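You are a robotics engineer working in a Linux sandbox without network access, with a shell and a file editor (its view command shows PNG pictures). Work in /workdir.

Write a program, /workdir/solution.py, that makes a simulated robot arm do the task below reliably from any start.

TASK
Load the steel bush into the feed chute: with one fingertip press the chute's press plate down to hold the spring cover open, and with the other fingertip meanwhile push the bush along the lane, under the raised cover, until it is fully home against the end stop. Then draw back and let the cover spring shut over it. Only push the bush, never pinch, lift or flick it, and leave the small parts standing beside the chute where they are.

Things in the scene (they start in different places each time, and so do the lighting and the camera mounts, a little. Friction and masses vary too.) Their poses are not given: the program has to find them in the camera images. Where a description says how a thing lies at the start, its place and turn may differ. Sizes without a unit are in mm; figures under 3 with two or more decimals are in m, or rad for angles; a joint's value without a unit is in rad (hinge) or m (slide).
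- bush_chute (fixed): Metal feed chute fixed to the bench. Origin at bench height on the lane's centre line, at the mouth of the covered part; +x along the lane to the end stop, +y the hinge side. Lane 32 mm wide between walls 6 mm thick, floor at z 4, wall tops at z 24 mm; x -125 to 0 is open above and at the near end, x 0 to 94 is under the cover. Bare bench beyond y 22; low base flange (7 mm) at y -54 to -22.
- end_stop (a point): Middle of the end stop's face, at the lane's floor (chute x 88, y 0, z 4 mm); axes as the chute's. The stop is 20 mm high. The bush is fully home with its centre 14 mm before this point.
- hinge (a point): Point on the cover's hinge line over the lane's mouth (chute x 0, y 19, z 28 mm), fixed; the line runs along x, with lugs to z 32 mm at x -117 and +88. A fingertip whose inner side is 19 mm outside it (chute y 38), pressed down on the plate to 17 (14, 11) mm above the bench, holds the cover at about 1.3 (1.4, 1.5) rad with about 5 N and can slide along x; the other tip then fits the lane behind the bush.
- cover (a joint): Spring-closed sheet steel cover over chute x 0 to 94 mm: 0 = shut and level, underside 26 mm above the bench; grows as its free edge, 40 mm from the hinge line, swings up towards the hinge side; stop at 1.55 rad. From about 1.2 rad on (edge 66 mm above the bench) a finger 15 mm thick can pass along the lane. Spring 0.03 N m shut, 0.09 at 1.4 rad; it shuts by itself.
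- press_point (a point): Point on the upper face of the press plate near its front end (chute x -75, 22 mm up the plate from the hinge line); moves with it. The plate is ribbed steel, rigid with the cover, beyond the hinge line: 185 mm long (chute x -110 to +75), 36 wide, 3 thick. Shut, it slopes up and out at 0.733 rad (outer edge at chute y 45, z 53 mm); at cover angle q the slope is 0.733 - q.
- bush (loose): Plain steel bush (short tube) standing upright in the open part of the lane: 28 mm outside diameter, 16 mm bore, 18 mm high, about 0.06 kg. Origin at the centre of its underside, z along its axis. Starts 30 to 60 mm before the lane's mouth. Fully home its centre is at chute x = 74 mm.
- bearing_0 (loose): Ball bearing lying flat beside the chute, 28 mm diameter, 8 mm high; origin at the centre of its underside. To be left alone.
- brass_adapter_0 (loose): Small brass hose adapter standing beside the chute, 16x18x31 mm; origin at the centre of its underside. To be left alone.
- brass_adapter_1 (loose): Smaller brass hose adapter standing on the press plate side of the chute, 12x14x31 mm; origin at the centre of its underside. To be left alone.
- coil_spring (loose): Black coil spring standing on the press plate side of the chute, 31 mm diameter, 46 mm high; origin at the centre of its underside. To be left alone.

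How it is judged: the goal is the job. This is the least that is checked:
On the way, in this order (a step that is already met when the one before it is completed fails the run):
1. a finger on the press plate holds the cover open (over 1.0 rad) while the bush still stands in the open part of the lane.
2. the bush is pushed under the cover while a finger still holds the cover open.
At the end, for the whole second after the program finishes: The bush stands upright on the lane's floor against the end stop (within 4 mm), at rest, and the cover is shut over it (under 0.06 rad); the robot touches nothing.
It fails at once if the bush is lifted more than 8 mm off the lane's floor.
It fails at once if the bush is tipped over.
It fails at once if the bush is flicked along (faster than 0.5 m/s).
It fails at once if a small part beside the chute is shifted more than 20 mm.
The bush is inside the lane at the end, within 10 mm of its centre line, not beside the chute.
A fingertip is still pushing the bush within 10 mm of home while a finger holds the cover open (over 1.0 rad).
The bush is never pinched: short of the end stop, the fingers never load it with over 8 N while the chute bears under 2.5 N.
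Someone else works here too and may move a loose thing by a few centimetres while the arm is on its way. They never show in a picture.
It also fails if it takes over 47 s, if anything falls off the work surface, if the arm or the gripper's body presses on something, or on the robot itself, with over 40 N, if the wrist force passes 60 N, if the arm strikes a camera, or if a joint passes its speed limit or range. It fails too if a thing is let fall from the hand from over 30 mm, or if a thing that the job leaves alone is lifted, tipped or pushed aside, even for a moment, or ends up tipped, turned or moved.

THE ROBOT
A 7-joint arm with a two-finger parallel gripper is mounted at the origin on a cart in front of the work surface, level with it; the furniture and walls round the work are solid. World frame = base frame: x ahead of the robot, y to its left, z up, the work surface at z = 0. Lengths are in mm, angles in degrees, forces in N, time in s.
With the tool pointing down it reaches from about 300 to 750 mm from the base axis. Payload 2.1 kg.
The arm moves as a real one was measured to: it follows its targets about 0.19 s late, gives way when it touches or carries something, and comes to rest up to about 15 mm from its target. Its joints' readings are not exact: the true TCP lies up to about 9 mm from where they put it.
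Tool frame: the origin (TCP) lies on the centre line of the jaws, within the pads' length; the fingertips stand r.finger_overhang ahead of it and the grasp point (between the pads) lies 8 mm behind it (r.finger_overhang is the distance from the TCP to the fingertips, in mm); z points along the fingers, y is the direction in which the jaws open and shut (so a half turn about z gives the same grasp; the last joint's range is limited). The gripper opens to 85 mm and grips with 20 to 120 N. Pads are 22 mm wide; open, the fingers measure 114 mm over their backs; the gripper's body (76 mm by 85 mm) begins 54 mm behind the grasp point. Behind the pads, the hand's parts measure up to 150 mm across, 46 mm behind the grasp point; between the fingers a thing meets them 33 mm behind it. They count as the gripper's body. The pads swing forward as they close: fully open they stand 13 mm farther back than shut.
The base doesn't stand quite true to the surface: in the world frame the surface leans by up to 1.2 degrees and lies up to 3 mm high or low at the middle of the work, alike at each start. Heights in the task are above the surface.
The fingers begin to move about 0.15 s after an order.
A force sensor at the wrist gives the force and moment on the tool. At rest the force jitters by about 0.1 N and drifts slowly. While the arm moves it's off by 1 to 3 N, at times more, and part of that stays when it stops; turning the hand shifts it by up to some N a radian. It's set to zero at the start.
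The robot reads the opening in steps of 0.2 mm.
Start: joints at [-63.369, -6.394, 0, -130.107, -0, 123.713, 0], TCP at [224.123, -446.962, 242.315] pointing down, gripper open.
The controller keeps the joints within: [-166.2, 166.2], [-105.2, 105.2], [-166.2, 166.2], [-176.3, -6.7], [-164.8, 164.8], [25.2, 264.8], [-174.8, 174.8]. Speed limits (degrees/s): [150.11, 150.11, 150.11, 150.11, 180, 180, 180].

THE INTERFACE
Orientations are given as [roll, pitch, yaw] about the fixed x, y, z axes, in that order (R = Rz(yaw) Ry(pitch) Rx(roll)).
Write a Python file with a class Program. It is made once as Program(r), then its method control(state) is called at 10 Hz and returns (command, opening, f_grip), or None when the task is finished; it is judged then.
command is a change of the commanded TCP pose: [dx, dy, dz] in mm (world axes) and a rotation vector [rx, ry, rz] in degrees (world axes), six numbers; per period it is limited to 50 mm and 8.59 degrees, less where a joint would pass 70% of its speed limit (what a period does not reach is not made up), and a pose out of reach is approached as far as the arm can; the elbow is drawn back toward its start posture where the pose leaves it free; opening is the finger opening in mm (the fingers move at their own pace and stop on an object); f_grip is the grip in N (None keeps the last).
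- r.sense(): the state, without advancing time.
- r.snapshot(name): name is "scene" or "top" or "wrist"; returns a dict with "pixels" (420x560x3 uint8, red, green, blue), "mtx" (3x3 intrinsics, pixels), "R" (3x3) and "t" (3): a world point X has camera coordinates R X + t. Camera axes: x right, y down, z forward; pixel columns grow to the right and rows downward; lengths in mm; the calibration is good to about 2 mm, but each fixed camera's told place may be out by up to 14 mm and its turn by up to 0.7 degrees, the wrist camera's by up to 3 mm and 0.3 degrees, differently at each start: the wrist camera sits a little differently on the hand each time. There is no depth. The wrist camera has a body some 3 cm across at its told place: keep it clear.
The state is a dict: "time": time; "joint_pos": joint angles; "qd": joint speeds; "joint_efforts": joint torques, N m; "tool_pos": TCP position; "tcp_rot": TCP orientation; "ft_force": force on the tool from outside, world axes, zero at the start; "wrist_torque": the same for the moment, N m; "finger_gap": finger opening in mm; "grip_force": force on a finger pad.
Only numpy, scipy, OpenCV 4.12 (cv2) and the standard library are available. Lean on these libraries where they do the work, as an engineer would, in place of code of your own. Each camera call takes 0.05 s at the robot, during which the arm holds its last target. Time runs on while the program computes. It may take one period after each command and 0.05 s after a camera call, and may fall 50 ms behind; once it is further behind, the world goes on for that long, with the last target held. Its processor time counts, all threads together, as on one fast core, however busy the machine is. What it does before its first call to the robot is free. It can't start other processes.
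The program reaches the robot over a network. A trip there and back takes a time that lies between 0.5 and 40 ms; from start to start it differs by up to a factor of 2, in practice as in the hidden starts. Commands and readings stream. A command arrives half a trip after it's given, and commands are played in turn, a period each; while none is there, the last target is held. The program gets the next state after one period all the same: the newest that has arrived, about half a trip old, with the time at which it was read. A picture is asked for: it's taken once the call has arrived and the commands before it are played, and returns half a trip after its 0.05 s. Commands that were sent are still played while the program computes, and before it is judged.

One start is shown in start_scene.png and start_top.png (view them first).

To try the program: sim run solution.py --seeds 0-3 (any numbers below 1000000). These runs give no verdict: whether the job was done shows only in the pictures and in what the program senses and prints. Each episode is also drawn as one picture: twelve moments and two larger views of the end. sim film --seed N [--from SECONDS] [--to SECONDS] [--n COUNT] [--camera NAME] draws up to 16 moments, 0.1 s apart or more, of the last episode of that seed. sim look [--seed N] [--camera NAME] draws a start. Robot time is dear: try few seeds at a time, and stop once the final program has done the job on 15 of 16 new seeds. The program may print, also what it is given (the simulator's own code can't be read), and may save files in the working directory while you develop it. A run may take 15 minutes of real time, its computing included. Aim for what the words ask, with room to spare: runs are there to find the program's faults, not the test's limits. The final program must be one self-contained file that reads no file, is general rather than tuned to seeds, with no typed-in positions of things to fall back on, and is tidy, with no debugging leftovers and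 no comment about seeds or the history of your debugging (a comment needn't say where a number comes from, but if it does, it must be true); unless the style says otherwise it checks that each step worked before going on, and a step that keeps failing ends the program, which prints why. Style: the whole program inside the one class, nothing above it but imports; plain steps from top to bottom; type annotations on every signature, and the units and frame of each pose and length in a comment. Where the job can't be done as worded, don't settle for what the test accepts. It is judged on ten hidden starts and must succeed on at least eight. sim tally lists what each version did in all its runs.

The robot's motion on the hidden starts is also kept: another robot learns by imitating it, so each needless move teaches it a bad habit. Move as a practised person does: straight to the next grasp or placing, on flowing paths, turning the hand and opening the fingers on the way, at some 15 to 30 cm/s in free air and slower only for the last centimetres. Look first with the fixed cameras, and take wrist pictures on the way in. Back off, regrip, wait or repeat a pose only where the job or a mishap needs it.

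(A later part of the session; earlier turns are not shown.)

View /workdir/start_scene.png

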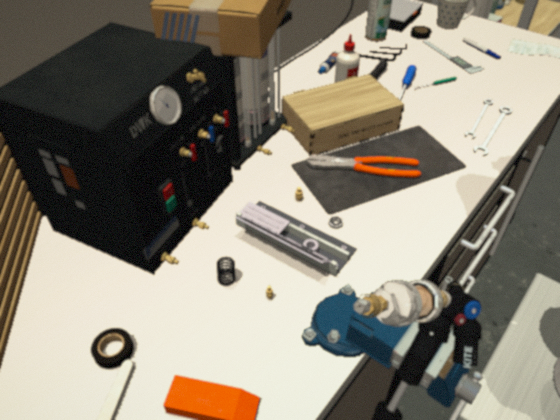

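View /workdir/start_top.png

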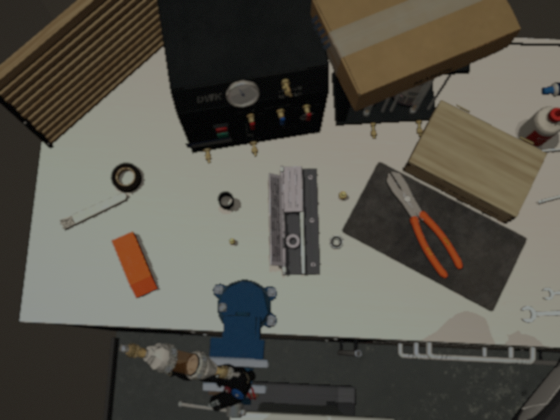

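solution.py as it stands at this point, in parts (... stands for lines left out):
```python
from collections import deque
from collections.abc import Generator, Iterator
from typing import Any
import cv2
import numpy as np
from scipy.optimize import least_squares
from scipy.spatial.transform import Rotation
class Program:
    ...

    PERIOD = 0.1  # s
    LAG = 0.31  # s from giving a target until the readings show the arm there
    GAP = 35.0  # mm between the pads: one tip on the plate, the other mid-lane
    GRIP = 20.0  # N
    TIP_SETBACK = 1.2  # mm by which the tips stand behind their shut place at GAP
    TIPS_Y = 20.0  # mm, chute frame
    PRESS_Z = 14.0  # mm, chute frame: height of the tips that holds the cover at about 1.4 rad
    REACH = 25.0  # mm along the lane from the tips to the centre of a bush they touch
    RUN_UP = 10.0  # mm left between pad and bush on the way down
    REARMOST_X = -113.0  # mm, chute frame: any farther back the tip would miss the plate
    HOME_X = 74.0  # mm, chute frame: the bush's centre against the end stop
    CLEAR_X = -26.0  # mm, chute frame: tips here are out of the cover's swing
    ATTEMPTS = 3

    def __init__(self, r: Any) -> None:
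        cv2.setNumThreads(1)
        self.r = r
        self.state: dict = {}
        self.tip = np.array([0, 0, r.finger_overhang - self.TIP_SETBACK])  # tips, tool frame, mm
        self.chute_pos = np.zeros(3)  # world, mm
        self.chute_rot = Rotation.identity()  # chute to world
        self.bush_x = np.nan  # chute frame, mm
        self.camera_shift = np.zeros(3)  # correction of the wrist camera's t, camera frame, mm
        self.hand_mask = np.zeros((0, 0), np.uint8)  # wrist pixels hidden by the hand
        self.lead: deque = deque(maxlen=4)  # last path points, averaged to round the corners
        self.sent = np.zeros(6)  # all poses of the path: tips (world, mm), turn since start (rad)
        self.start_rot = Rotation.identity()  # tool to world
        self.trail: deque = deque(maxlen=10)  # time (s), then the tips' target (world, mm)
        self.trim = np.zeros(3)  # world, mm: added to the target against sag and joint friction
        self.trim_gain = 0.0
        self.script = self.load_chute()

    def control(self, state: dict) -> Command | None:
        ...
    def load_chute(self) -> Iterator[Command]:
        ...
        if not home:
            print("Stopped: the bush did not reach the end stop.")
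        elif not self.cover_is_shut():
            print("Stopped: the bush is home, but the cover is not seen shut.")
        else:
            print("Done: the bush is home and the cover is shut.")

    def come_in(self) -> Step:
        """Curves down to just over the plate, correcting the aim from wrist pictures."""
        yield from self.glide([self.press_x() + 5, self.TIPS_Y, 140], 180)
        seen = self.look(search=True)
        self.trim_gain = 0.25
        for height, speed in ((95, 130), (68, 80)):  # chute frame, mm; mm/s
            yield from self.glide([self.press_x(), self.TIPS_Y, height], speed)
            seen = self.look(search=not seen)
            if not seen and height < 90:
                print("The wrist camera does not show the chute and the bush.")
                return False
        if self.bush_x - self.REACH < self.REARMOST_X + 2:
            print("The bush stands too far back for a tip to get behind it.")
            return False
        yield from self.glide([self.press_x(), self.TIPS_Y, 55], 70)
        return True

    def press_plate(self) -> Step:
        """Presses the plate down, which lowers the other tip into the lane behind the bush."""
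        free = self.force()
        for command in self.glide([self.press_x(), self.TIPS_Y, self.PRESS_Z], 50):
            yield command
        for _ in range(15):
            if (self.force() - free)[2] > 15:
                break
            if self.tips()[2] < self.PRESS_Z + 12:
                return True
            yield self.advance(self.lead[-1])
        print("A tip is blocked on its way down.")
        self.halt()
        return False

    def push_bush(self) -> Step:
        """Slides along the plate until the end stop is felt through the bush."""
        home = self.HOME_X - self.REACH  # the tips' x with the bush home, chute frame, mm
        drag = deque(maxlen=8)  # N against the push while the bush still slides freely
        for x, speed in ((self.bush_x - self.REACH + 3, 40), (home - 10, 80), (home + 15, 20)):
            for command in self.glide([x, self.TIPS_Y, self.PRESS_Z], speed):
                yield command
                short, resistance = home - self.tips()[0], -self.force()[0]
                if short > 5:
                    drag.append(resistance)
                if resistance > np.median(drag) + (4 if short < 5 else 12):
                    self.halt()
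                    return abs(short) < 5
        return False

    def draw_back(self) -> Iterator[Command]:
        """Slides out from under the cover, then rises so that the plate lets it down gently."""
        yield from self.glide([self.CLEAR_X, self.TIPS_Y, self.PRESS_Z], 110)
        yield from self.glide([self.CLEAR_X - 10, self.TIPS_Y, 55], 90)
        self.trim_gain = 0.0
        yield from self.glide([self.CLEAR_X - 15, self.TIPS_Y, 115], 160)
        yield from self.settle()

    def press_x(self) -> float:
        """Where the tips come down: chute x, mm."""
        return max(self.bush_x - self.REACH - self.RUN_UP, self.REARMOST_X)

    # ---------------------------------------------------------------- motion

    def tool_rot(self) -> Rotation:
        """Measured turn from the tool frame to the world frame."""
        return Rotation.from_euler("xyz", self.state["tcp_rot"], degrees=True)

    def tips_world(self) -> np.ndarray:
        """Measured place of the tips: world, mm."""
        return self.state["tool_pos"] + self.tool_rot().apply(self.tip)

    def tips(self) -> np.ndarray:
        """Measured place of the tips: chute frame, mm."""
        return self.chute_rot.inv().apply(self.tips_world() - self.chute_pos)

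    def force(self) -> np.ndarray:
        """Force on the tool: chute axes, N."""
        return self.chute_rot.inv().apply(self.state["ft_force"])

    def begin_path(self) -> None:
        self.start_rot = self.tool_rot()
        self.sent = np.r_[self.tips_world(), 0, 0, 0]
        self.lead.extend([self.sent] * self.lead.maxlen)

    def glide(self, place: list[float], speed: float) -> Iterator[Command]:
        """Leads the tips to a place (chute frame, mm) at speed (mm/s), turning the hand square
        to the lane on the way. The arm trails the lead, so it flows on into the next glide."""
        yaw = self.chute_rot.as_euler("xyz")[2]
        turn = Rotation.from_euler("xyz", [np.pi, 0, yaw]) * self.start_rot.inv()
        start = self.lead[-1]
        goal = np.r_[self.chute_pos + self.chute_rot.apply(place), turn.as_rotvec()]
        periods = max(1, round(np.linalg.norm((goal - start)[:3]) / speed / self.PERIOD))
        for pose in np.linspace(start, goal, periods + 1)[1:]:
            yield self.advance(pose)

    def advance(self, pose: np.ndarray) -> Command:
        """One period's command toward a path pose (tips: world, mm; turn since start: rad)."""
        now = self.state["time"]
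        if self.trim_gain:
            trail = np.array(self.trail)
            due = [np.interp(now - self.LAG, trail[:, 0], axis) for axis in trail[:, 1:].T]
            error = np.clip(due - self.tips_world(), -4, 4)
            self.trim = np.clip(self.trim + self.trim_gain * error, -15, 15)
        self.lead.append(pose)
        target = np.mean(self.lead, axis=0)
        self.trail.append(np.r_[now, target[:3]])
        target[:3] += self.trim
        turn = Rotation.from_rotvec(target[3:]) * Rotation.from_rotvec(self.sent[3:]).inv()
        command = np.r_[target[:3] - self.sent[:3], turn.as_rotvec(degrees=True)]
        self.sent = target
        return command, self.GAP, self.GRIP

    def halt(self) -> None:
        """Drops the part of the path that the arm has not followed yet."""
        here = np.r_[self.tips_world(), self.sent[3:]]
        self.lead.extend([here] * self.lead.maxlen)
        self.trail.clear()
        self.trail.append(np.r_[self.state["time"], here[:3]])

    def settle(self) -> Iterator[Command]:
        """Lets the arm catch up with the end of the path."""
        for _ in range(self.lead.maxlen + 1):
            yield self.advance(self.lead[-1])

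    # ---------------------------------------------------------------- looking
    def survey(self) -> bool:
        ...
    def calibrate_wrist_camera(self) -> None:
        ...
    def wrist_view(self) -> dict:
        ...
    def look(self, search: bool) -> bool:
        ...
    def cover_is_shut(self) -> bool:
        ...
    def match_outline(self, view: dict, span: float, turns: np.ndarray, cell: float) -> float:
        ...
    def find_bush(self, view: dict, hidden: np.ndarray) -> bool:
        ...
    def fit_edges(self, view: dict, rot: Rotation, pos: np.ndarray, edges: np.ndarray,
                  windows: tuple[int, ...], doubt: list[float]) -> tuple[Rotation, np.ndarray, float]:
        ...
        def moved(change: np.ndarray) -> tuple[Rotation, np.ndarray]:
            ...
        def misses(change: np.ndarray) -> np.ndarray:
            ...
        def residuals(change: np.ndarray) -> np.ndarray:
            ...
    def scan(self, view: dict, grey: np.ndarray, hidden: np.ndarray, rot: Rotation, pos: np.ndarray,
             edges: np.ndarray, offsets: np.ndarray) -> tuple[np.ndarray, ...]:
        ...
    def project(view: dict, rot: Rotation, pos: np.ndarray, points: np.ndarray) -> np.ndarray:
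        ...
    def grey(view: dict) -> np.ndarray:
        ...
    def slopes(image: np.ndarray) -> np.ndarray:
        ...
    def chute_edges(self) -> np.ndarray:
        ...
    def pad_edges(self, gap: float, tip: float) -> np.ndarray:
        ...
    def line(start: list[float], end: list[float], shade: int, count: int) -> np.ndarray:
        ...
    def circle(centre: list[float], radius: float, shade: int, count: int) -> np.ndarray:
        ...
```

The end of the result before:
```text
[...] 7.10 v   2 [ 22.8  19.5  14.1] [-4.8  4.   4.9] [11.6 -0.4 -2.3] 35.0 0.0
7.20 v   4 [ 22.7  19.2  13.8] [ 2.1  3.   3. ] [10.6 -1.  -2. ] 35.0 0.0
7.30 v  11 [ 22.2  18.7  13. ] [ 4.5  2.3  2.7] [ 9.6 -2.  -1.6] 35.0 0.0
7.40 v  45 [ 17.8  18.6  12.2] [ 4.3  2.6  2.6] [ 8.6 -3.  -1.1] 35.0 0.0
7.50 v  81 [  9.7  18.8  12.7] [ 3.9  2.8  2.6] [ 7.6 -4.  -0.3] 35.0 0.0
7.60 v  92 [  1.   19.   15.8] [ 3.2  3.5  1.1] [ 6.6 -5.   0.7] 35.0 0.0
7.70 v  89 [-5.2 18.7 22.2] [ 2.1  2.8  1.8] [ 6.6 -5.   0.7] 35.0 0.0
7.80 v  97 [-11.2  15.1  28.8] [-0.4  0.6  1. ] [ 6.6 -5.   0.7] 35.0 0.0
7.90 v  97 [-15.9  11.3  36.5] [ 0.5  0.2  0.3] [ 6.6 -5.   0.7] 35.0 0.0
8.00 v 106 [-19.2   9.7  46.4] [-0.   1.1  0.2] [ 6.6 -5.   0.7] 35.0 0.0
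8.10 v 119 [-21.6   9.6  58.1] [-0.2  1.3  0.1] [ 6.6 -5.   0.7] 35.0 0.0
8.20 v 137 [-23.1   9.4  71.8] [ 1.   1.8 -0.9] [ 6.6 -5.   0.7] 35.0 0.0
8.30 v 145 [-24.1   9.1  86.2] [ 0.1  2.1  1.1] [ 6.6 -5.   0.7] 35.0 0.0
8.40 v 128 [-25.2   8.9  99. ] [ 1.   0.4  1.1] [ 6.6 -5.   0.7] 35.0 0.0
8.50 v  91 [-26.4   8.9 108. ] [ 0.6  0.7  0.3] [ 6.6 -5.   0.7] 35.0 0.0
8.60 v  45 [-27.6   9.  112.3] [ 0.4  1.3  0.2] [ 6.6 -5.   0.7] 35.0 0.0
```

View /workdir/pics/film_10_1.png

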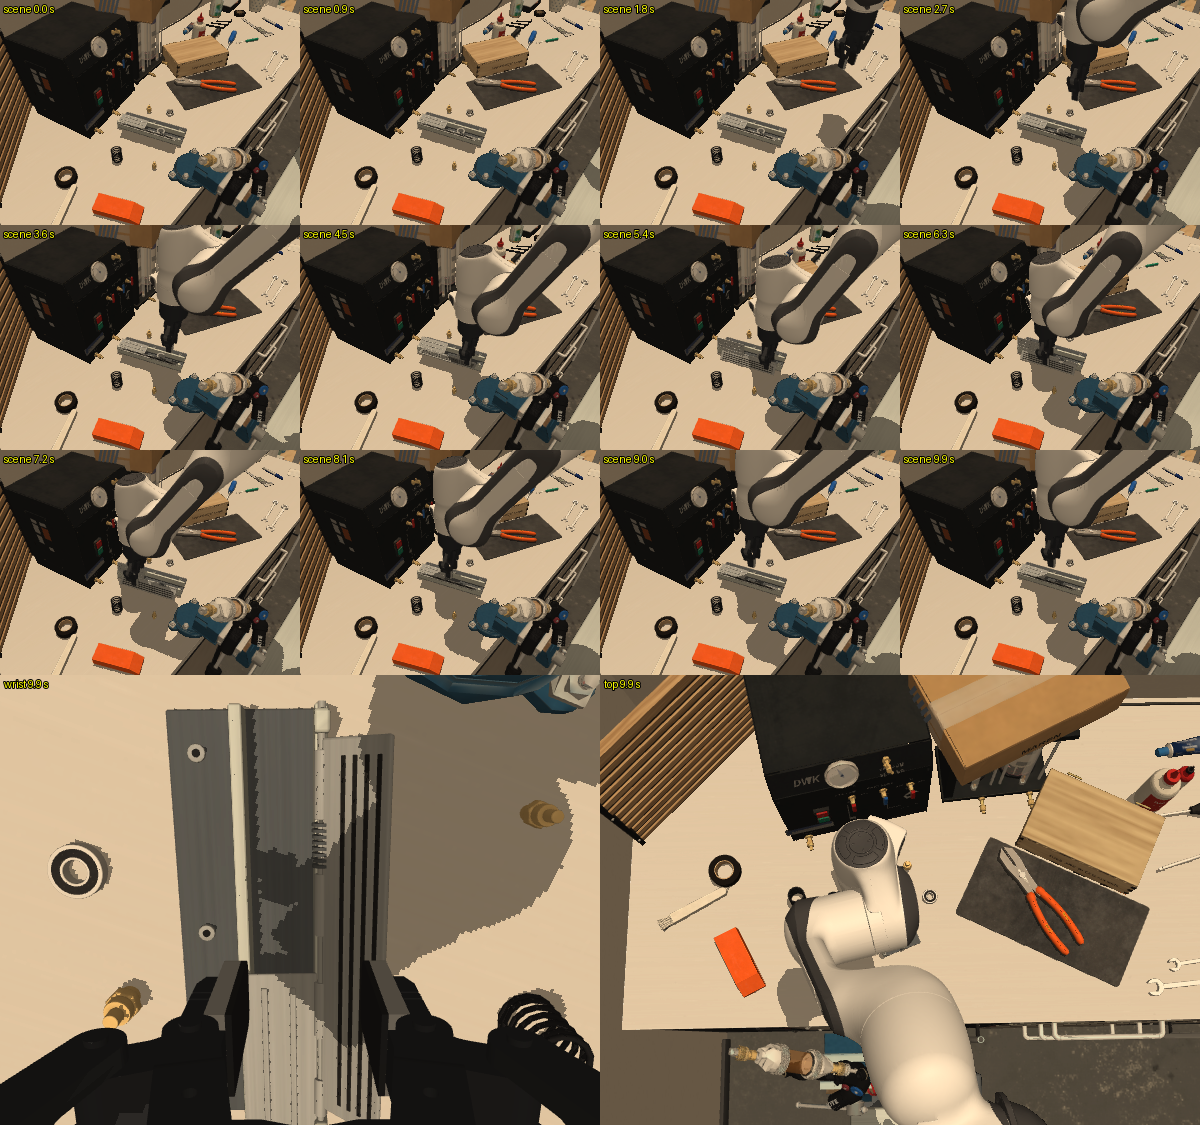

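```bash
cd /workdir; cat > tq.py <<'E'
import pickle,sys,numpy as np
np.set_printoptions(precision=2,suppress=True,linewidth=200,sign=' ')
for n in sys.argv[1:]:
  d=pickle.load(open(f'data/{n}.pk','rb'))
  for st,t,f,tr,cpu,sent in d['log']:
    if 4<st['time']<7.8: print(f"{st['time']:.2f}",t,f,d['rot'].T@st['wrist_torque'],st['tcp_rot'])
E
python3 tq.py r562_117 r556_113;  sim film --seed 0 --from 6.6 --to 7.9 --n 4 --camera scene;  sim film --seed 0 --from 5.0 --to 7.9 --n 6 --camera wrist
```

```text
4.08 [-73.37  19.1   64.6 ] [-0.81 -0.82  0.22] [-0.    0.06  0.02] [-179.42    0.76    7.44]
4.18 [-73.91  19.9   58.65] [-0.81 -1.01  0.14] [ 0.    0.06  0.02] [-179.43    0.76    7.43]
4.28 [-74.51  20.39  52.67] [-0.94 -0.17  0.08] [ 0.    0.06  0.02] [-179.43    0.78    7.42]
4.38 [-74.41  20.57  47.63] [-1.78  0.47  1.52] [ 0.08  0.1   0.02] [-179.42    0.72    7.4 ]
4.48 [-74.11  20.63  43.59] [-1.13  0.42  1.77] [ 0.16  0.12  0.02] [-179.42    0.64    7.4 ]
4.58 [-73.87  20.89  39.74] [-1.    0.38  2.28] [ 0.27  0.14  0.01] [-179.42    0.55    7.4 ]
4.68 [-73.76  21.54  35.6 ] [-1.59  0.18  3.12] [ 0.42  0.12  0.02] [-179.4     0.47    7.42]
4.78 [-73.76  22.5   30.96] [-1.18  0.62  2.6 ] [ 0.36  0.06  0.01] [-179.36    0.39    7.44]
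4.88 [-73.77  22.64  26.14] [-0.8   0.38  3.83] [ 0.34  0.07  0.01] [-179.35    0.32    7.44]
4.98 [-73.8   21.89  21.97] [-0.52  0.49  4.07] [ 0.29  0.09  0.01] [-179.36    0.27    7.38]
5.08 [-73.85  20.67  18.83] [-1.08  0.33  3.73] [ 0.27  0.12  0.01] [-179.41    0.25    7.27]
5.18 [-73.87  19.56  16.92] [-1.4   0.03  4.21] [ 0.32  0.17  0.02] [-179.48    0.24    7.19]
5.28 [-73.87  18.92  16.03] [-1.29  0.45  4.44] [ 0.34  0.21  0.02] [-179.58    0.23    7.17]
5.38 [-73.74  18.63  15.67] [-2.69  0.74  4.8 ] [ 0.33  0.58  0.04] [-179.68    0.22    7.2 ]
5.48 [-73.15  18.63  15.11] [-4.2   0.61  4.61] [ 0.4   0.9   0.07] [-179.76    0.22    7.25]
5.58 [-70.77  19.43  14.16] [-4.72  1.31  4.14] [ 0.51  0.99  0.07] [-179.8     0.16    7.33]
5.68 [-65.55  20.73  13.  ] [-3.86  1.99  3.8 ] [ 0.55  0.97  0.08] [-179.78   -0.03    7.39]
5.78 [-57.88  21.87  11.83] [-4.4   0.72  3.57] [ 0.58  1.03  0.07] [-179.73   -0.33    7.39]
5.88 [-49.36  22.42  10.86] [-4.25  1.02  3.39] [ 0.59  0.97  0.06] [-179.73   -0.48    7.33]
5.98 [-40.58  22.4   10.35] [-3.53  2.11  2.93] [ 0.65  0.96  0.07] [-179.78   -0.52    7.22]
6.08 [-31.68  22.08  10.39] [-3.94  2.7   1.85] [ 0.69  0.94  0.07] [-179.85   -0.52    7.11]
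6.18 [-22.86  21.65  10.8 ] [-4.34  2.03  2.77] [ 0.69  0.94  0.08] [-179.89   -0.52    7.06]
6.28 [-14.14  21.22  11.51] [-5.03  2.13  2.19] [ 0.72  0.94  0.07] [-179.89   -0.5     7.03]
6.38 [-5.53 20.82 12.42] [-4.18  1.9   2.04] [ 0.7   0.95  0.07] [-179.89   -0.49    7.02]
6.48 [  2.87  20.48  13.36] [-4.88  1.87  2.15] [ 0.71  0.97  0.08] [-179.88   -0.48    7.01]
6.58 [ 11.01  20.17  14.17] [-4.85  1.62  2.14] [ 0.7   0.97  0.07] [-179.88   -0.46    7.  ]
6.68 [ 18.92  19.91  14.78] [-3.15  1.74  2.94] [ 0.68  0.99  0.07] [-179.87   -0.44    6.99]
6.78 [ 26.34  19.7   15.06] [-4.45  1.65  2.34] [ 0.67  0.99  0.08] [-179.87   -0.43    6.98]
6.88 [ 32.72  19.58  14.97] [-3.81  1.89  3.79] [ 0.65  1.    0.09] [-179.86   -0.41    6.98]
6.98 [ 36.16  18.78  14.21] [-8.97  0.52  3.43] [ 0.76  1.38 -0.18] [-179.84   -0.21    6.73]
7.08 [ 36.81  17.43  12.84] [-10.13   0.04   3.69] [ 0.65  1.53 -0.18] [-179.83    0.03    6.46]
7.18 [ 36.81  17.14  12.53] [-13.3    0.02   4.54] [ 0.85  1.78 -0.29] [-179.75    0.28    6.2 ]
7.28 [ 36.8   17.08  12.64] [-15.5   -0.8    4.39] [ 0.86  1.89 -0.41] [-179.71    0.44    6.  ]
7.38 [ 36.77  17.04  12.65] [-18.33  -1.46   4.71] [ 0.93  2.05 -0.52] [-179.67    0.61    5.77]
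7.48 [ 36.91  17.    12.74] [-22.61  -1.79   6.14] [ 0.83  2.51 -0.57] [-179.64    0.81    5.6 ]
7.58 [ 36.77  16.98  12.79] [-24.59  -2.35   5.36] [ 0.8   2.25 -0.71] [-179.64    0.95    5.46]
7.68 [ 36.68  17.03  12.86] [-28.15  -2.67   5.34] [ 0.66  2.21 -0.8 ] [-179.63    1.03    5.34]
7.78 [ 36.62  17.05  12.91] [-30.3   -3.02   5.17] [ 0.55  2.22 -0.88] [-179.65    1.07    5.26]
4.10 [-85.83  20.65  56.93] [ 0.36  1.01 -0.22] [ 0.01  0.04  0.02] [-179.24    0.55   21.04]
4.20 [-85.82  21.41  51.18] [ 0.22  0.63  1.36] [ 0.08  0.07  0.02] [-179.23    0.57   21.04]
4.30 [-85.51  21.47  46.89] [ 0.81  0.95  1.57] [ 0.12  0.08  0.03] [-179.25    0.49   21.03]
4.40 [-85.27  21.22  43.44] [ 0.27  1.42  2.65] [ 0.19  0.09  0.01] [-179.29    0.42   21.03]
4.50 [-85.07  21.05  39.97] [ 0.51  1.72  2.86] [ 0.28  0.09  0.02] [-179.32    0.35   21.03]
4.60 [-84.93  21.22  36.01] [ 0.74  1.55  3.25] [ 0.44  0.09  0.02] [-179.34    0.29   21.04]
4.70 [-84.89  21.95  31.36] [ 0.71  1.8   2.48] [ 0.61  0.06  0.02] [-179.32    0.24   21.06]
4.80 [-84.88  22.4   26.4 ] [ 0.6   2.09  3.88] [ 0.46  0.02  0.02] [-179.31    0.18   21.08]
4.90 [-84.91  21.85  22.12] [ 0.73  1.85  3.79] [ 0.38 -0.03  0.01] [-179.33    0.1    21.05]
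5.00 [-84.97  20.77  18.94] [ 0.48  1.39  4.39] [ 0.36 -0.07  0.01] [-179.36    0.02   20.94]
5.10 [-84.98  19.8   17.03] [ 0.72  1.88  4.14] [ 0.37 -0.01  0.02] [-179.41   -0.03   20.85]
5.20 [-84.89  19.22  16.12] [-0.65  1.7   4.71] [ 0.35  0.37  0.04] [-179.48    0.02   20.83]
5.30 [-84.74  18.75  15.43] [-2.26  1.17  5.18] [ 0.28  0.78  0.07] [-179.55    0.08   20.84]
5.40 [-84.02  18.57  14.56] [-3.44  1.54  4.39] [ 0.41  1.02  0.09] [-179.61    0.13   20.87]
5.50 [-81.16  19.36  13.45] [-3.72  1.85  3.91] [ 0.52  1.08  0.1 ] [-179.64    0.09   21.03]
5.60 [-75.43  20.67  12.29] [-3.79  2.87  3.61] [ 0.52  1.29  0.07] [-179.65   -0.1    21.27]
5.70 [-67.72  21.81  11.25] [-3.83  2.55  2.26] [ 0.59  1.08  0.06] [-179.65   -0.29   21.45]
5.80 [-58.98  22.52  10.65] [-2.86  2.74  2.35] [ 0.6   1.02  0.08] [-179.66   -0.34   21.56]
5.90 [-49.79  22.73  10.56] [-3.32  3.41  2.1 ] [ 0.64  0.99  0.07] [-179.69   -0.35   21.64]
6.00 [-40.69  22.51  10.79] [-3.86  2.43  2.43] [ 0.67  0.98  0.08] [-179.73   -0.32   21.71]
6.10 [-31.83  22.01  11.19] [-2.94  3.38  2.14] [ 0.71  1.    0.07] [-179.77   -0.29   21.78]
6.20 [-23.19  21.35  11.78] [-3.07  3.84  2.28] [ 0.74  1.02  0.08] [-179.83   -0.24   21.84]
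6.30 [-14.7   20.74  12.51] [-2.79  2.93  1.62] [ 0.75  1.04  0.07] [-179.86   -0.21   21.85]
6.40 [-6.34 20.29 13.28] [-2.71  3.91  2.61] [ 0.75  1.05  0.08] [-179.86   -0.19   21.82]
6.50 [  1.9   19.94  14.02] [-3.1   2.49  1.8 ] [ 0.71  1.07  0.08] [-179.87   -0.17   21.78]
6.60 [ 10.04  19.7   14.63] [-3.33  3.13  1.9 ] [ 0.69  1.07  0.08] [-179.87   -0.16   21.74]
6.70 [ 18.09  19.52  15.06] [-4.65  1.94  3.03] [ 0.68  1.07  0.09] [-179.87   -0.15   21.71]
6.80 [ 23.46  19.71  14.95] [-16.65   4.23   3.07] [ 0.38  1.47 -0.42] [-179.84   -0.02   21.41]
6.90 [ 23.31  19.66  14.44] [-14.65   4.01   4.43] [ 0.35  1.31 -0.3 ] [-179.9     0.08   21.09]
7.00 [ 23.04  19.52  14.21] [-8.81  4.3   4.47] [ 0.43  0.49 -0.18] [-179.93    0.12   21.03]
7.10 [ 22.84  19.51  14.06] [-4.81  4.04  4.87] [ 0.44  0.01 -0.1 ] [-179.93    0.14   20.98]
7.20 [ 22.74  19.22  13.77] [ 2.08  3.    2.98] [ 0.66 -0.4  -0.02] [-179.93    0.07   20.89]
7.30 [ 22.17  18.75  12.95] [ 4.47  2.3   2.74] [ 0.67 -1.05 -0.06] [-179.89   -0.32   20.67]
7.40 [ 17.82  18.64  12.19] [ 4.27  2.56  2.63] [ 0.74 -1.03 -0.05] [-179.87   -0.61   20.53]
7.50 [  9.68  18.84  12.68] [ 3.89  2.84  2.59] [ 0.78 -0.92 -0.05] [-179.85   -0.56   20.49]
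7.60 [  1.03  18.97  15.81] [ 3.21  3.54  1.08] [ 0.83 -0.76 -0.04] [-179.84   -0.39   20.49]
7.70 [-5.19 18.71 22.16] [ 2.07  2.8   1.78] [ 0.72 -0.53 -0.03] [-179.89   -0.47   20.52]
picture: /workdir/pics/part_0_0.png
picture: /workdir/pics/part_1_0.png
```

View /workdir/pics/part_0_0.png

View /workdir/pics/part_1_0.png

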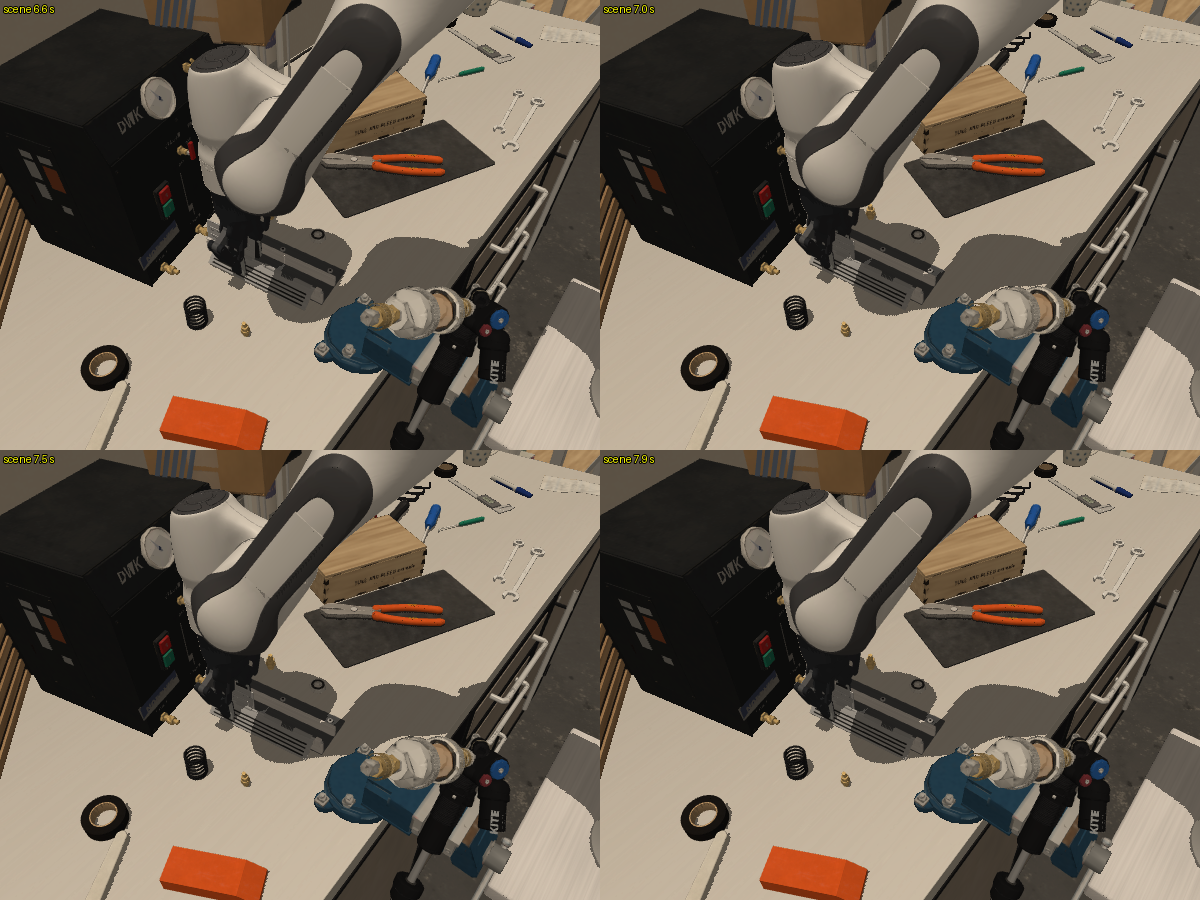

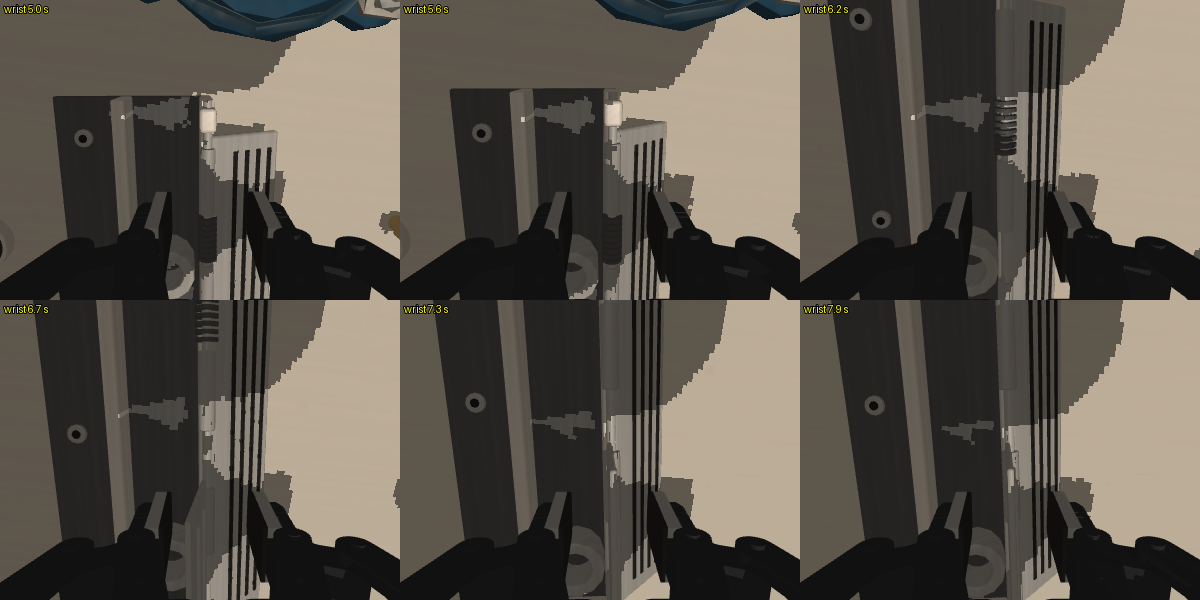

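```bash
cd /workdir; sim film --seed 0 --from 7.5 --to 7.6 --n 1 --camera top; sim film --seed 1 --from 6.9 --to 7.0 --n 1 --camera top; sim look --seed 0 --camera scene; cat > v5.py <<'E'
import pickle,glob,cv2,numpy as np
d=pickle.load(open(sorted(glob.glob('data/s*.pk'))[0],'rb'))
f=lambda im:cv2.resize(((im[:,:,::-1]/255.)**.55*255).astype(np.uint8),None,fx=4,fy=4,interpolation=cv2.INTER_CUBIC)
cv2.imwrite('w.png',np.hstack([f(d['top']['pixels'][0:280,150:400]),f(d['scene']['pixels'][0:280,100:320])]))
E
python3 v5.py; ls pics
```

View /workdir/w.png

```text
picture: /workdir/pics/part_2_0.png
picture: /workdir/pics/part_3_1.png
picture: /workdir/pics/look_1.png
film_10_0.png
film_10_1.png
film_8_2.png
film_8_3.png
look_1.png
part_0_0.png
part_1_0.png
part_2_0.png
part_3_1.png
```

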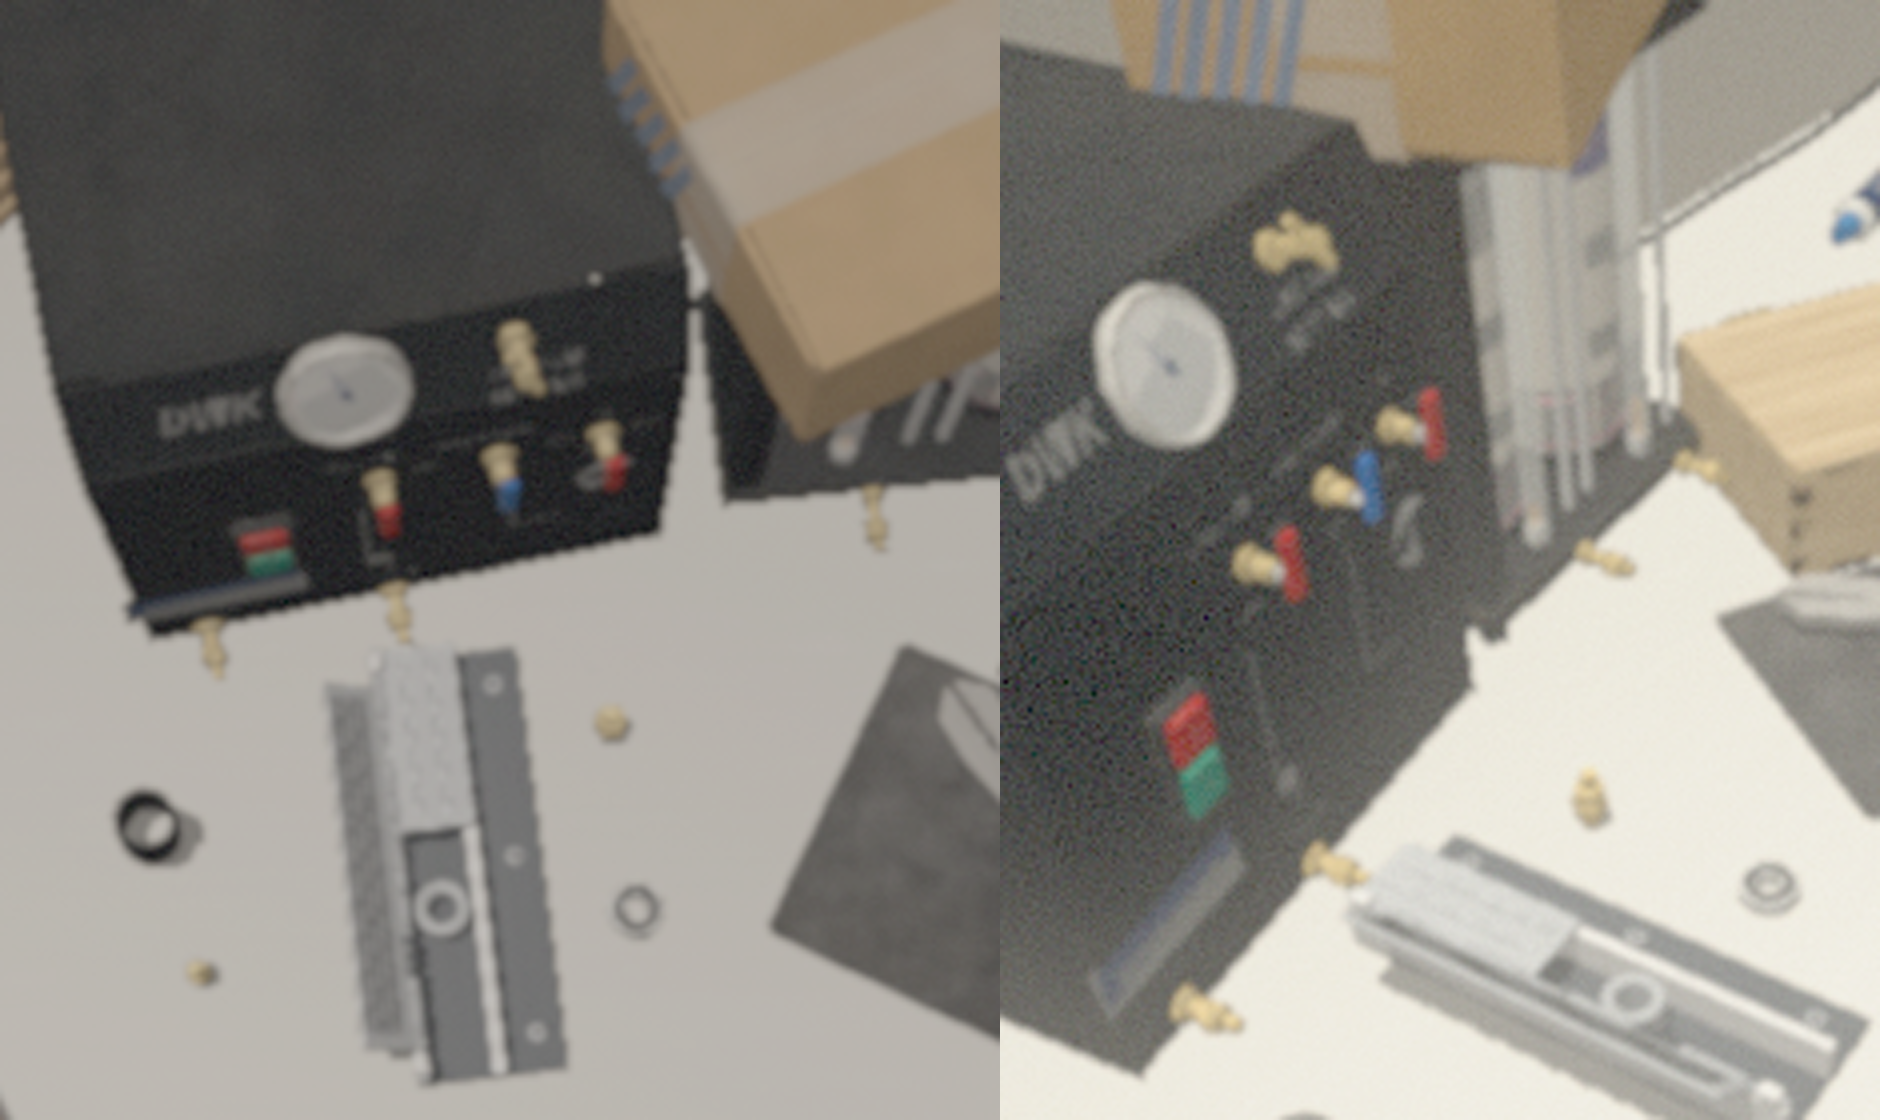

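```bash
cd /workdir; cat > tri.py <<'E'
import pickle,glob,cv2,numpy as np
d=pickle.load(open(sorted(glob.glob('data/s*.pk'))[0],'rb'))
P=lambda v:v['mtx']@np.c_[v['R'],v['t']]
def tri(a,b):
    X=cv2.triangulatePoints(P(d['top']),P(d['scene']),np.array(a,float),np.array(b,float))[:,0];return (X[:3]/X[3]).round()
for n,a,b in [('red1',(388,520),(1292,565)),('blue',(508,495),(1368,487)),('red2',(615,472),(1432,423)),('gauge',(345,392),(1168,365)),('brass',(535,385),(1330,258)),('nip',(403,635),(1362,877)),('cornerL',(152,635),(1143,1075)),('cornerR',(660,530),(1472,688)),('box',(808,438),(1570,165)),('bush',(442,907),(1632,995)),('mid edge L',(90,485),(1000,590))]:
    print(n,tri((150+a[0]/4-.5,a[1]/4-.5),(100+(b[0]-1000)/4-.5,b[1]/4-.5)))
E
python3 tri.py
```

View /workdir/pics/part_2_0.png

View /workdir/pics/part_3_1.png

```text
red1 [667. 133. 192.]
blue [678.  79. 193.]
red2 [688.  31. 193.]
gauge [693. 147. 278.]
brass [693.  68. 284.]
nip [666. 133.  16.]
cornerL [672. 263.   1.]
cornerR [726.  -1.   3.]
box [669. -45. 281.]
bush [523. 114.  18.]
mid edge L [659. 256. 261.]
```

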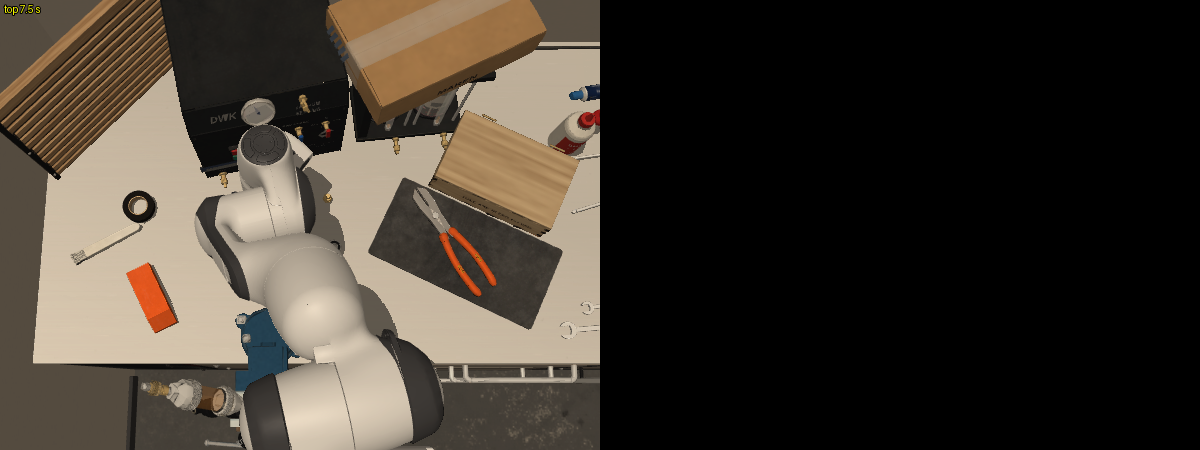

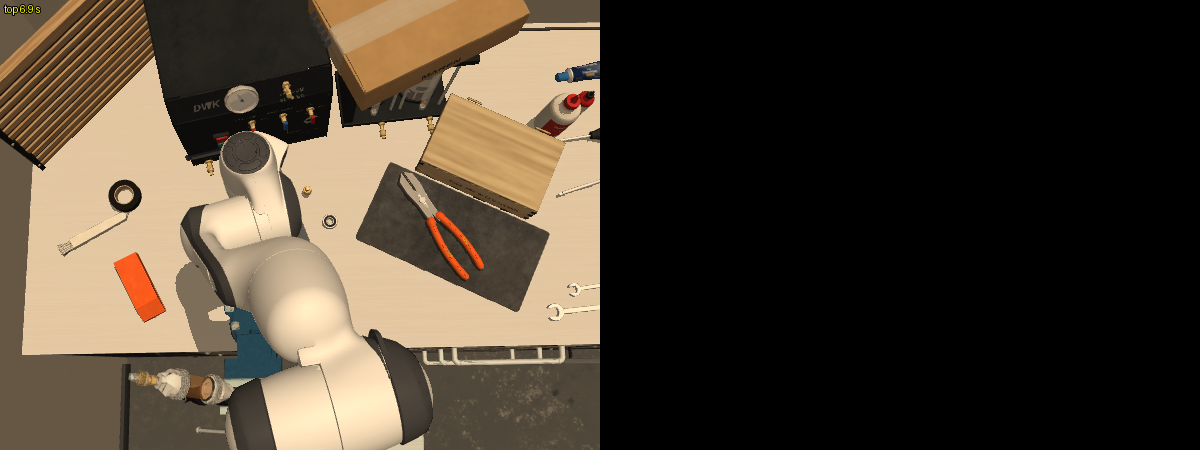

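```bash
cd /workdir; cat > v5.py <<'E'
import pickle,glob,cv2,numpy as np
d=pickle.load(open(sorted(glob.glob('data/s*.pk'))[0],'rb'))
f=lambda im:cv2.resize(((im[:,:,::-1]/255.)**.7*255).astype(np.uint8),None,fx=4,fy=4,interpolation=cv2.INTER_CUBIC)
cv2.imwrite('w.png',np.hstack([f(d['top']['pixels'][250:420,100:320]),f(d['scene']['pixels'][250:420,280:510])]))
E
python3 v5.py
python3 - <<'E'
s=open('solution.py').read()
def rep(a,b):
    global s
    assert a in s,a
    s=s.replace(a,b)
rep('''    PRESS_Z = 14.0  # mm, chute frame: height of the tips that holds the cover at about 1.4 rad
''','''    PRESS_Z = 12.8  # mm, chute frame: height of the upright tips with the cover at about 1.4 rad
    ROLL = np.radians(5)  # about the lane: keeps the pushing tip lower than the one on the plate
    LEAN = np.radians(16)  # wrist back toward the robot, to clear what stands behind the chute
    LEAN_RISE = 3.0  # mm by which the leaning tips rise, as they rest on their rear corners
''')
rep("CLEAR_X = -26.0  # mm, chute frame: tips here are out of the cover's swing","CLEAR_X = -38.0  # mm, chute frame: tips here are well out of the cover's swing")
a=s.index("        self.lead: deque");b=s.index("        self.script =")
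s=s[:a]+'''        # A path point is the tips' place (world, mm), the hand's turn since the start (world
        # rotation vector, rad) and a preload (world, mm) that the soft arm needs to bear a load.
        self.lead: deque = deque(maxlen=4)  # newest path points, averaged to round the corners
        self.trail: deque = deque(maxlen=10)  # time (s), then the tips' wanted place (world, mm)
        self.start_rot = Rotation.identity()  # tool to world
        self.sent = np.zeros(3), Rotation.identity()  # commanded TCP pose: world, mm
        self.trim = np.zeros(3)  # summed tracking error, added to the target: world, mm
        self.gains = 0.0, 0.0  # feedback on the tracking error: proportional, summed per period
'''+s[b:]
a=s.index("    def come_in");b=s.index("    def press_x")
s=s[:a]+'''    def come_in(self) -> Step:
        """Curves down to just over the plate, correcting the aim from wrist pictures."""
        yield from self.glide([self.press_x() + 10, -5, 165], 200)
        seen = self.look(search=True)
        yield from self.glide([self.press_x() + 3, self.TIPS_Y, 130], 160)
        self.gains = 0.3, 0.2
        yield from self.glide([self.press_x(), self.TIPS_Y, 100], 150)
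        seen = self.look(search=not seen)
        yield from self.glide([self.press_x(), self.TIPS_Y, 68], 110)
        if not self.look(search=not seen):
            print("The wrist camera does not show the chute and the bush.")
            return False
        if self.bush_x - self.REACH < self.REARMOST_X + 2:
            print("The bush stands too far back for a tip to get behind it.")
            return False
        yield from self.glide([self.press_x(), self.TIPS_Y, 54], 70)
        return True

    def press_plate(self) -> Step:
        """Presses the plate down, which lowers the other tip into the lane behind the bush."""
        free = self.force()
        self.gains = 0.6, 0.0
        yield from self.glide([self.press_x(), self.TIPS_Y, self.PRESS_Z], 60, preload=(0, -2, -2))
        for _ in range(15):
            if (self.force() - free)[2] > 12:
                break
            if self.tips()[2] < self.PRESS_Z + 17:
                return True
            yield self.advance(self.lead[-1])
        print("A tip is blocked on its way down.")
        self.halt()
        return False

    def push_bush(self) -> Step:
        """Slides along the plate, leaning back, until the end stop is felt through the bush."""
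        home = self.HOME_X - self.REACH  # the tips' x with the bush home, chute frame, mm
        high = self.PRESS_Z + self.LEAN_RISE
        drag = [-self.force()[0]]  # N against the push before the end stop
        for x, z, lean, speed, gains in ((self.bush_x - self.REACH + 5, self.PRESS_Z, 0, 50, (0.6, 0.0)),
                                         (home - 10, high, self.LEAN, 80, (0.6, 0.15)),
                                         (home + 20, high, self.LEAN, 20, (0.6, 0.05))):
            self.gains = gains
            for command in self.glide([x, self.TIPS_Y, z], speed, lean, preload=(6, -2, -2)):
                yield command
                short, resistance = home - self.tips()[0], -self.force()[0]
                if short > 5:
                    drag.append(resistance)
                elif resistance > np.median(drag[-6:]) + 4:
                    self.halt()
                    return short > -5
                if resistance > drag[0] + 15:
                    self.halt()
                    return False
        self.halt()
        return False

    def draw_back(self) -> Iterator[Command]:
        """Slides out from under the cover, then rises so that the plate lets it down gently."""
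        self.gains = 0.6, 0.05
        yield from self.glide([self.CLEAR_X, self.TIPS_Y, self.PRESS_Z], 110, preload=(-8, -2, -2))
        yield from self.glide([self.CLEAR_X, self.TIPS_Y, 55], 100)
        self.gains = 0.0, 0.0
        yield from self.glide([self.CLEAR_X, self.TIPS_Y, 115], 170)
        yield from self.settle()

'''+s[b:]
a=s.index("    def begin_path");b=s.index("    def settle")
s=s[:a]+'''    def begin_path(self) -> None:
        self.start_rot = self.tool_rot()
        self.sent = self.state["tool_pos"], self.start_rot
        self.lead.extend([np.r_[self.tips_world(), np.zeros(6)]] * self.lead.maxlen)

    def glide(self, place: list[float], speed: float, lean: float = 0.0,
              preload: tuple[float, float, float] = (0, 0, 0)) -> Iterator[Command]:
        """Leads the tips to a place (chute frame, mm) at speed (mm/s) under a preload (chute axes,
        mm), turning the hand square to the lane and leaning it back (rad) on the way.
        The arm trails the lead, so it flows on into the next glide."""
        yaw = self.chute_rot.as_euler("xyz")[2]
        turn = Rotation.from_euler("xyz", [np.pi + self.ROLL, -lean, yaw]) * self.start_rot.inv()
        start = self.lead[-1][:6]
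        goal = np.r_[self.chute_pos + self.chute_rot.apply(place), turn.as_rotvec()]
        periods = max(1, round(np.linalg.norm((goal - start)[:3]) / speed / self.PERIOD))
        for pose in np.linspace(start, goal, periods + 1)[1:]:
            yield self.advance(np.r_[pose, self.chute_rot.apply(preload)])

    def advance(self, point: np.ndarray) -> Command:
        """Adds a path point (see __init__) and returns this period's command."""
        self.lead.append(point)
        place, turn, preload = np.mean(self.lead, axis=0).reshape(3, 3)
        self.trail.append(np.r_[self.state["time"], place])
        times, *axes = np.transpose(self.trail)
        due = [np.interp(self.state["time"] - self.LAG, times, axis) for axis in axes]
        error = np.clip(due - self.tips_world(), -5, 5)  # world, mm
        self.trim = np.clip(self.trim + self.gains[1] * error, -12, 12)
        rot = Rotation.from_rotvec(turn) * self.start_rot
        pos = place + preload + self.trim + self.gains[0] * error - rot.apply(self.tip)
        command = np.r_[pos - self.sent[0], (rot * self.sent[1].inv()).as_rotvec(degrees=True)]
        self.sent = pos, rot
        return command, self.GAP, self.GRIP

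    def halt(self) -> None:
        """Drops the part of the path that the arm has not followed yet."""
        self.lead.extend([np.r_[self.tips_world(), np.mean(self.lead, axis=0)[3:]]] * self.lead.maxlen)
        self.trail.clear()

'''+s[b:]
open('solution.py','w').write(s)
E
sed -i 's/s.sent.copy()/s.sent[0].copy()/' wrap.txt; sed -i 's/t,f,tr,st/t,f,tr,st["tcp_rot"],st/' show.py
```

View /workdir/w.png

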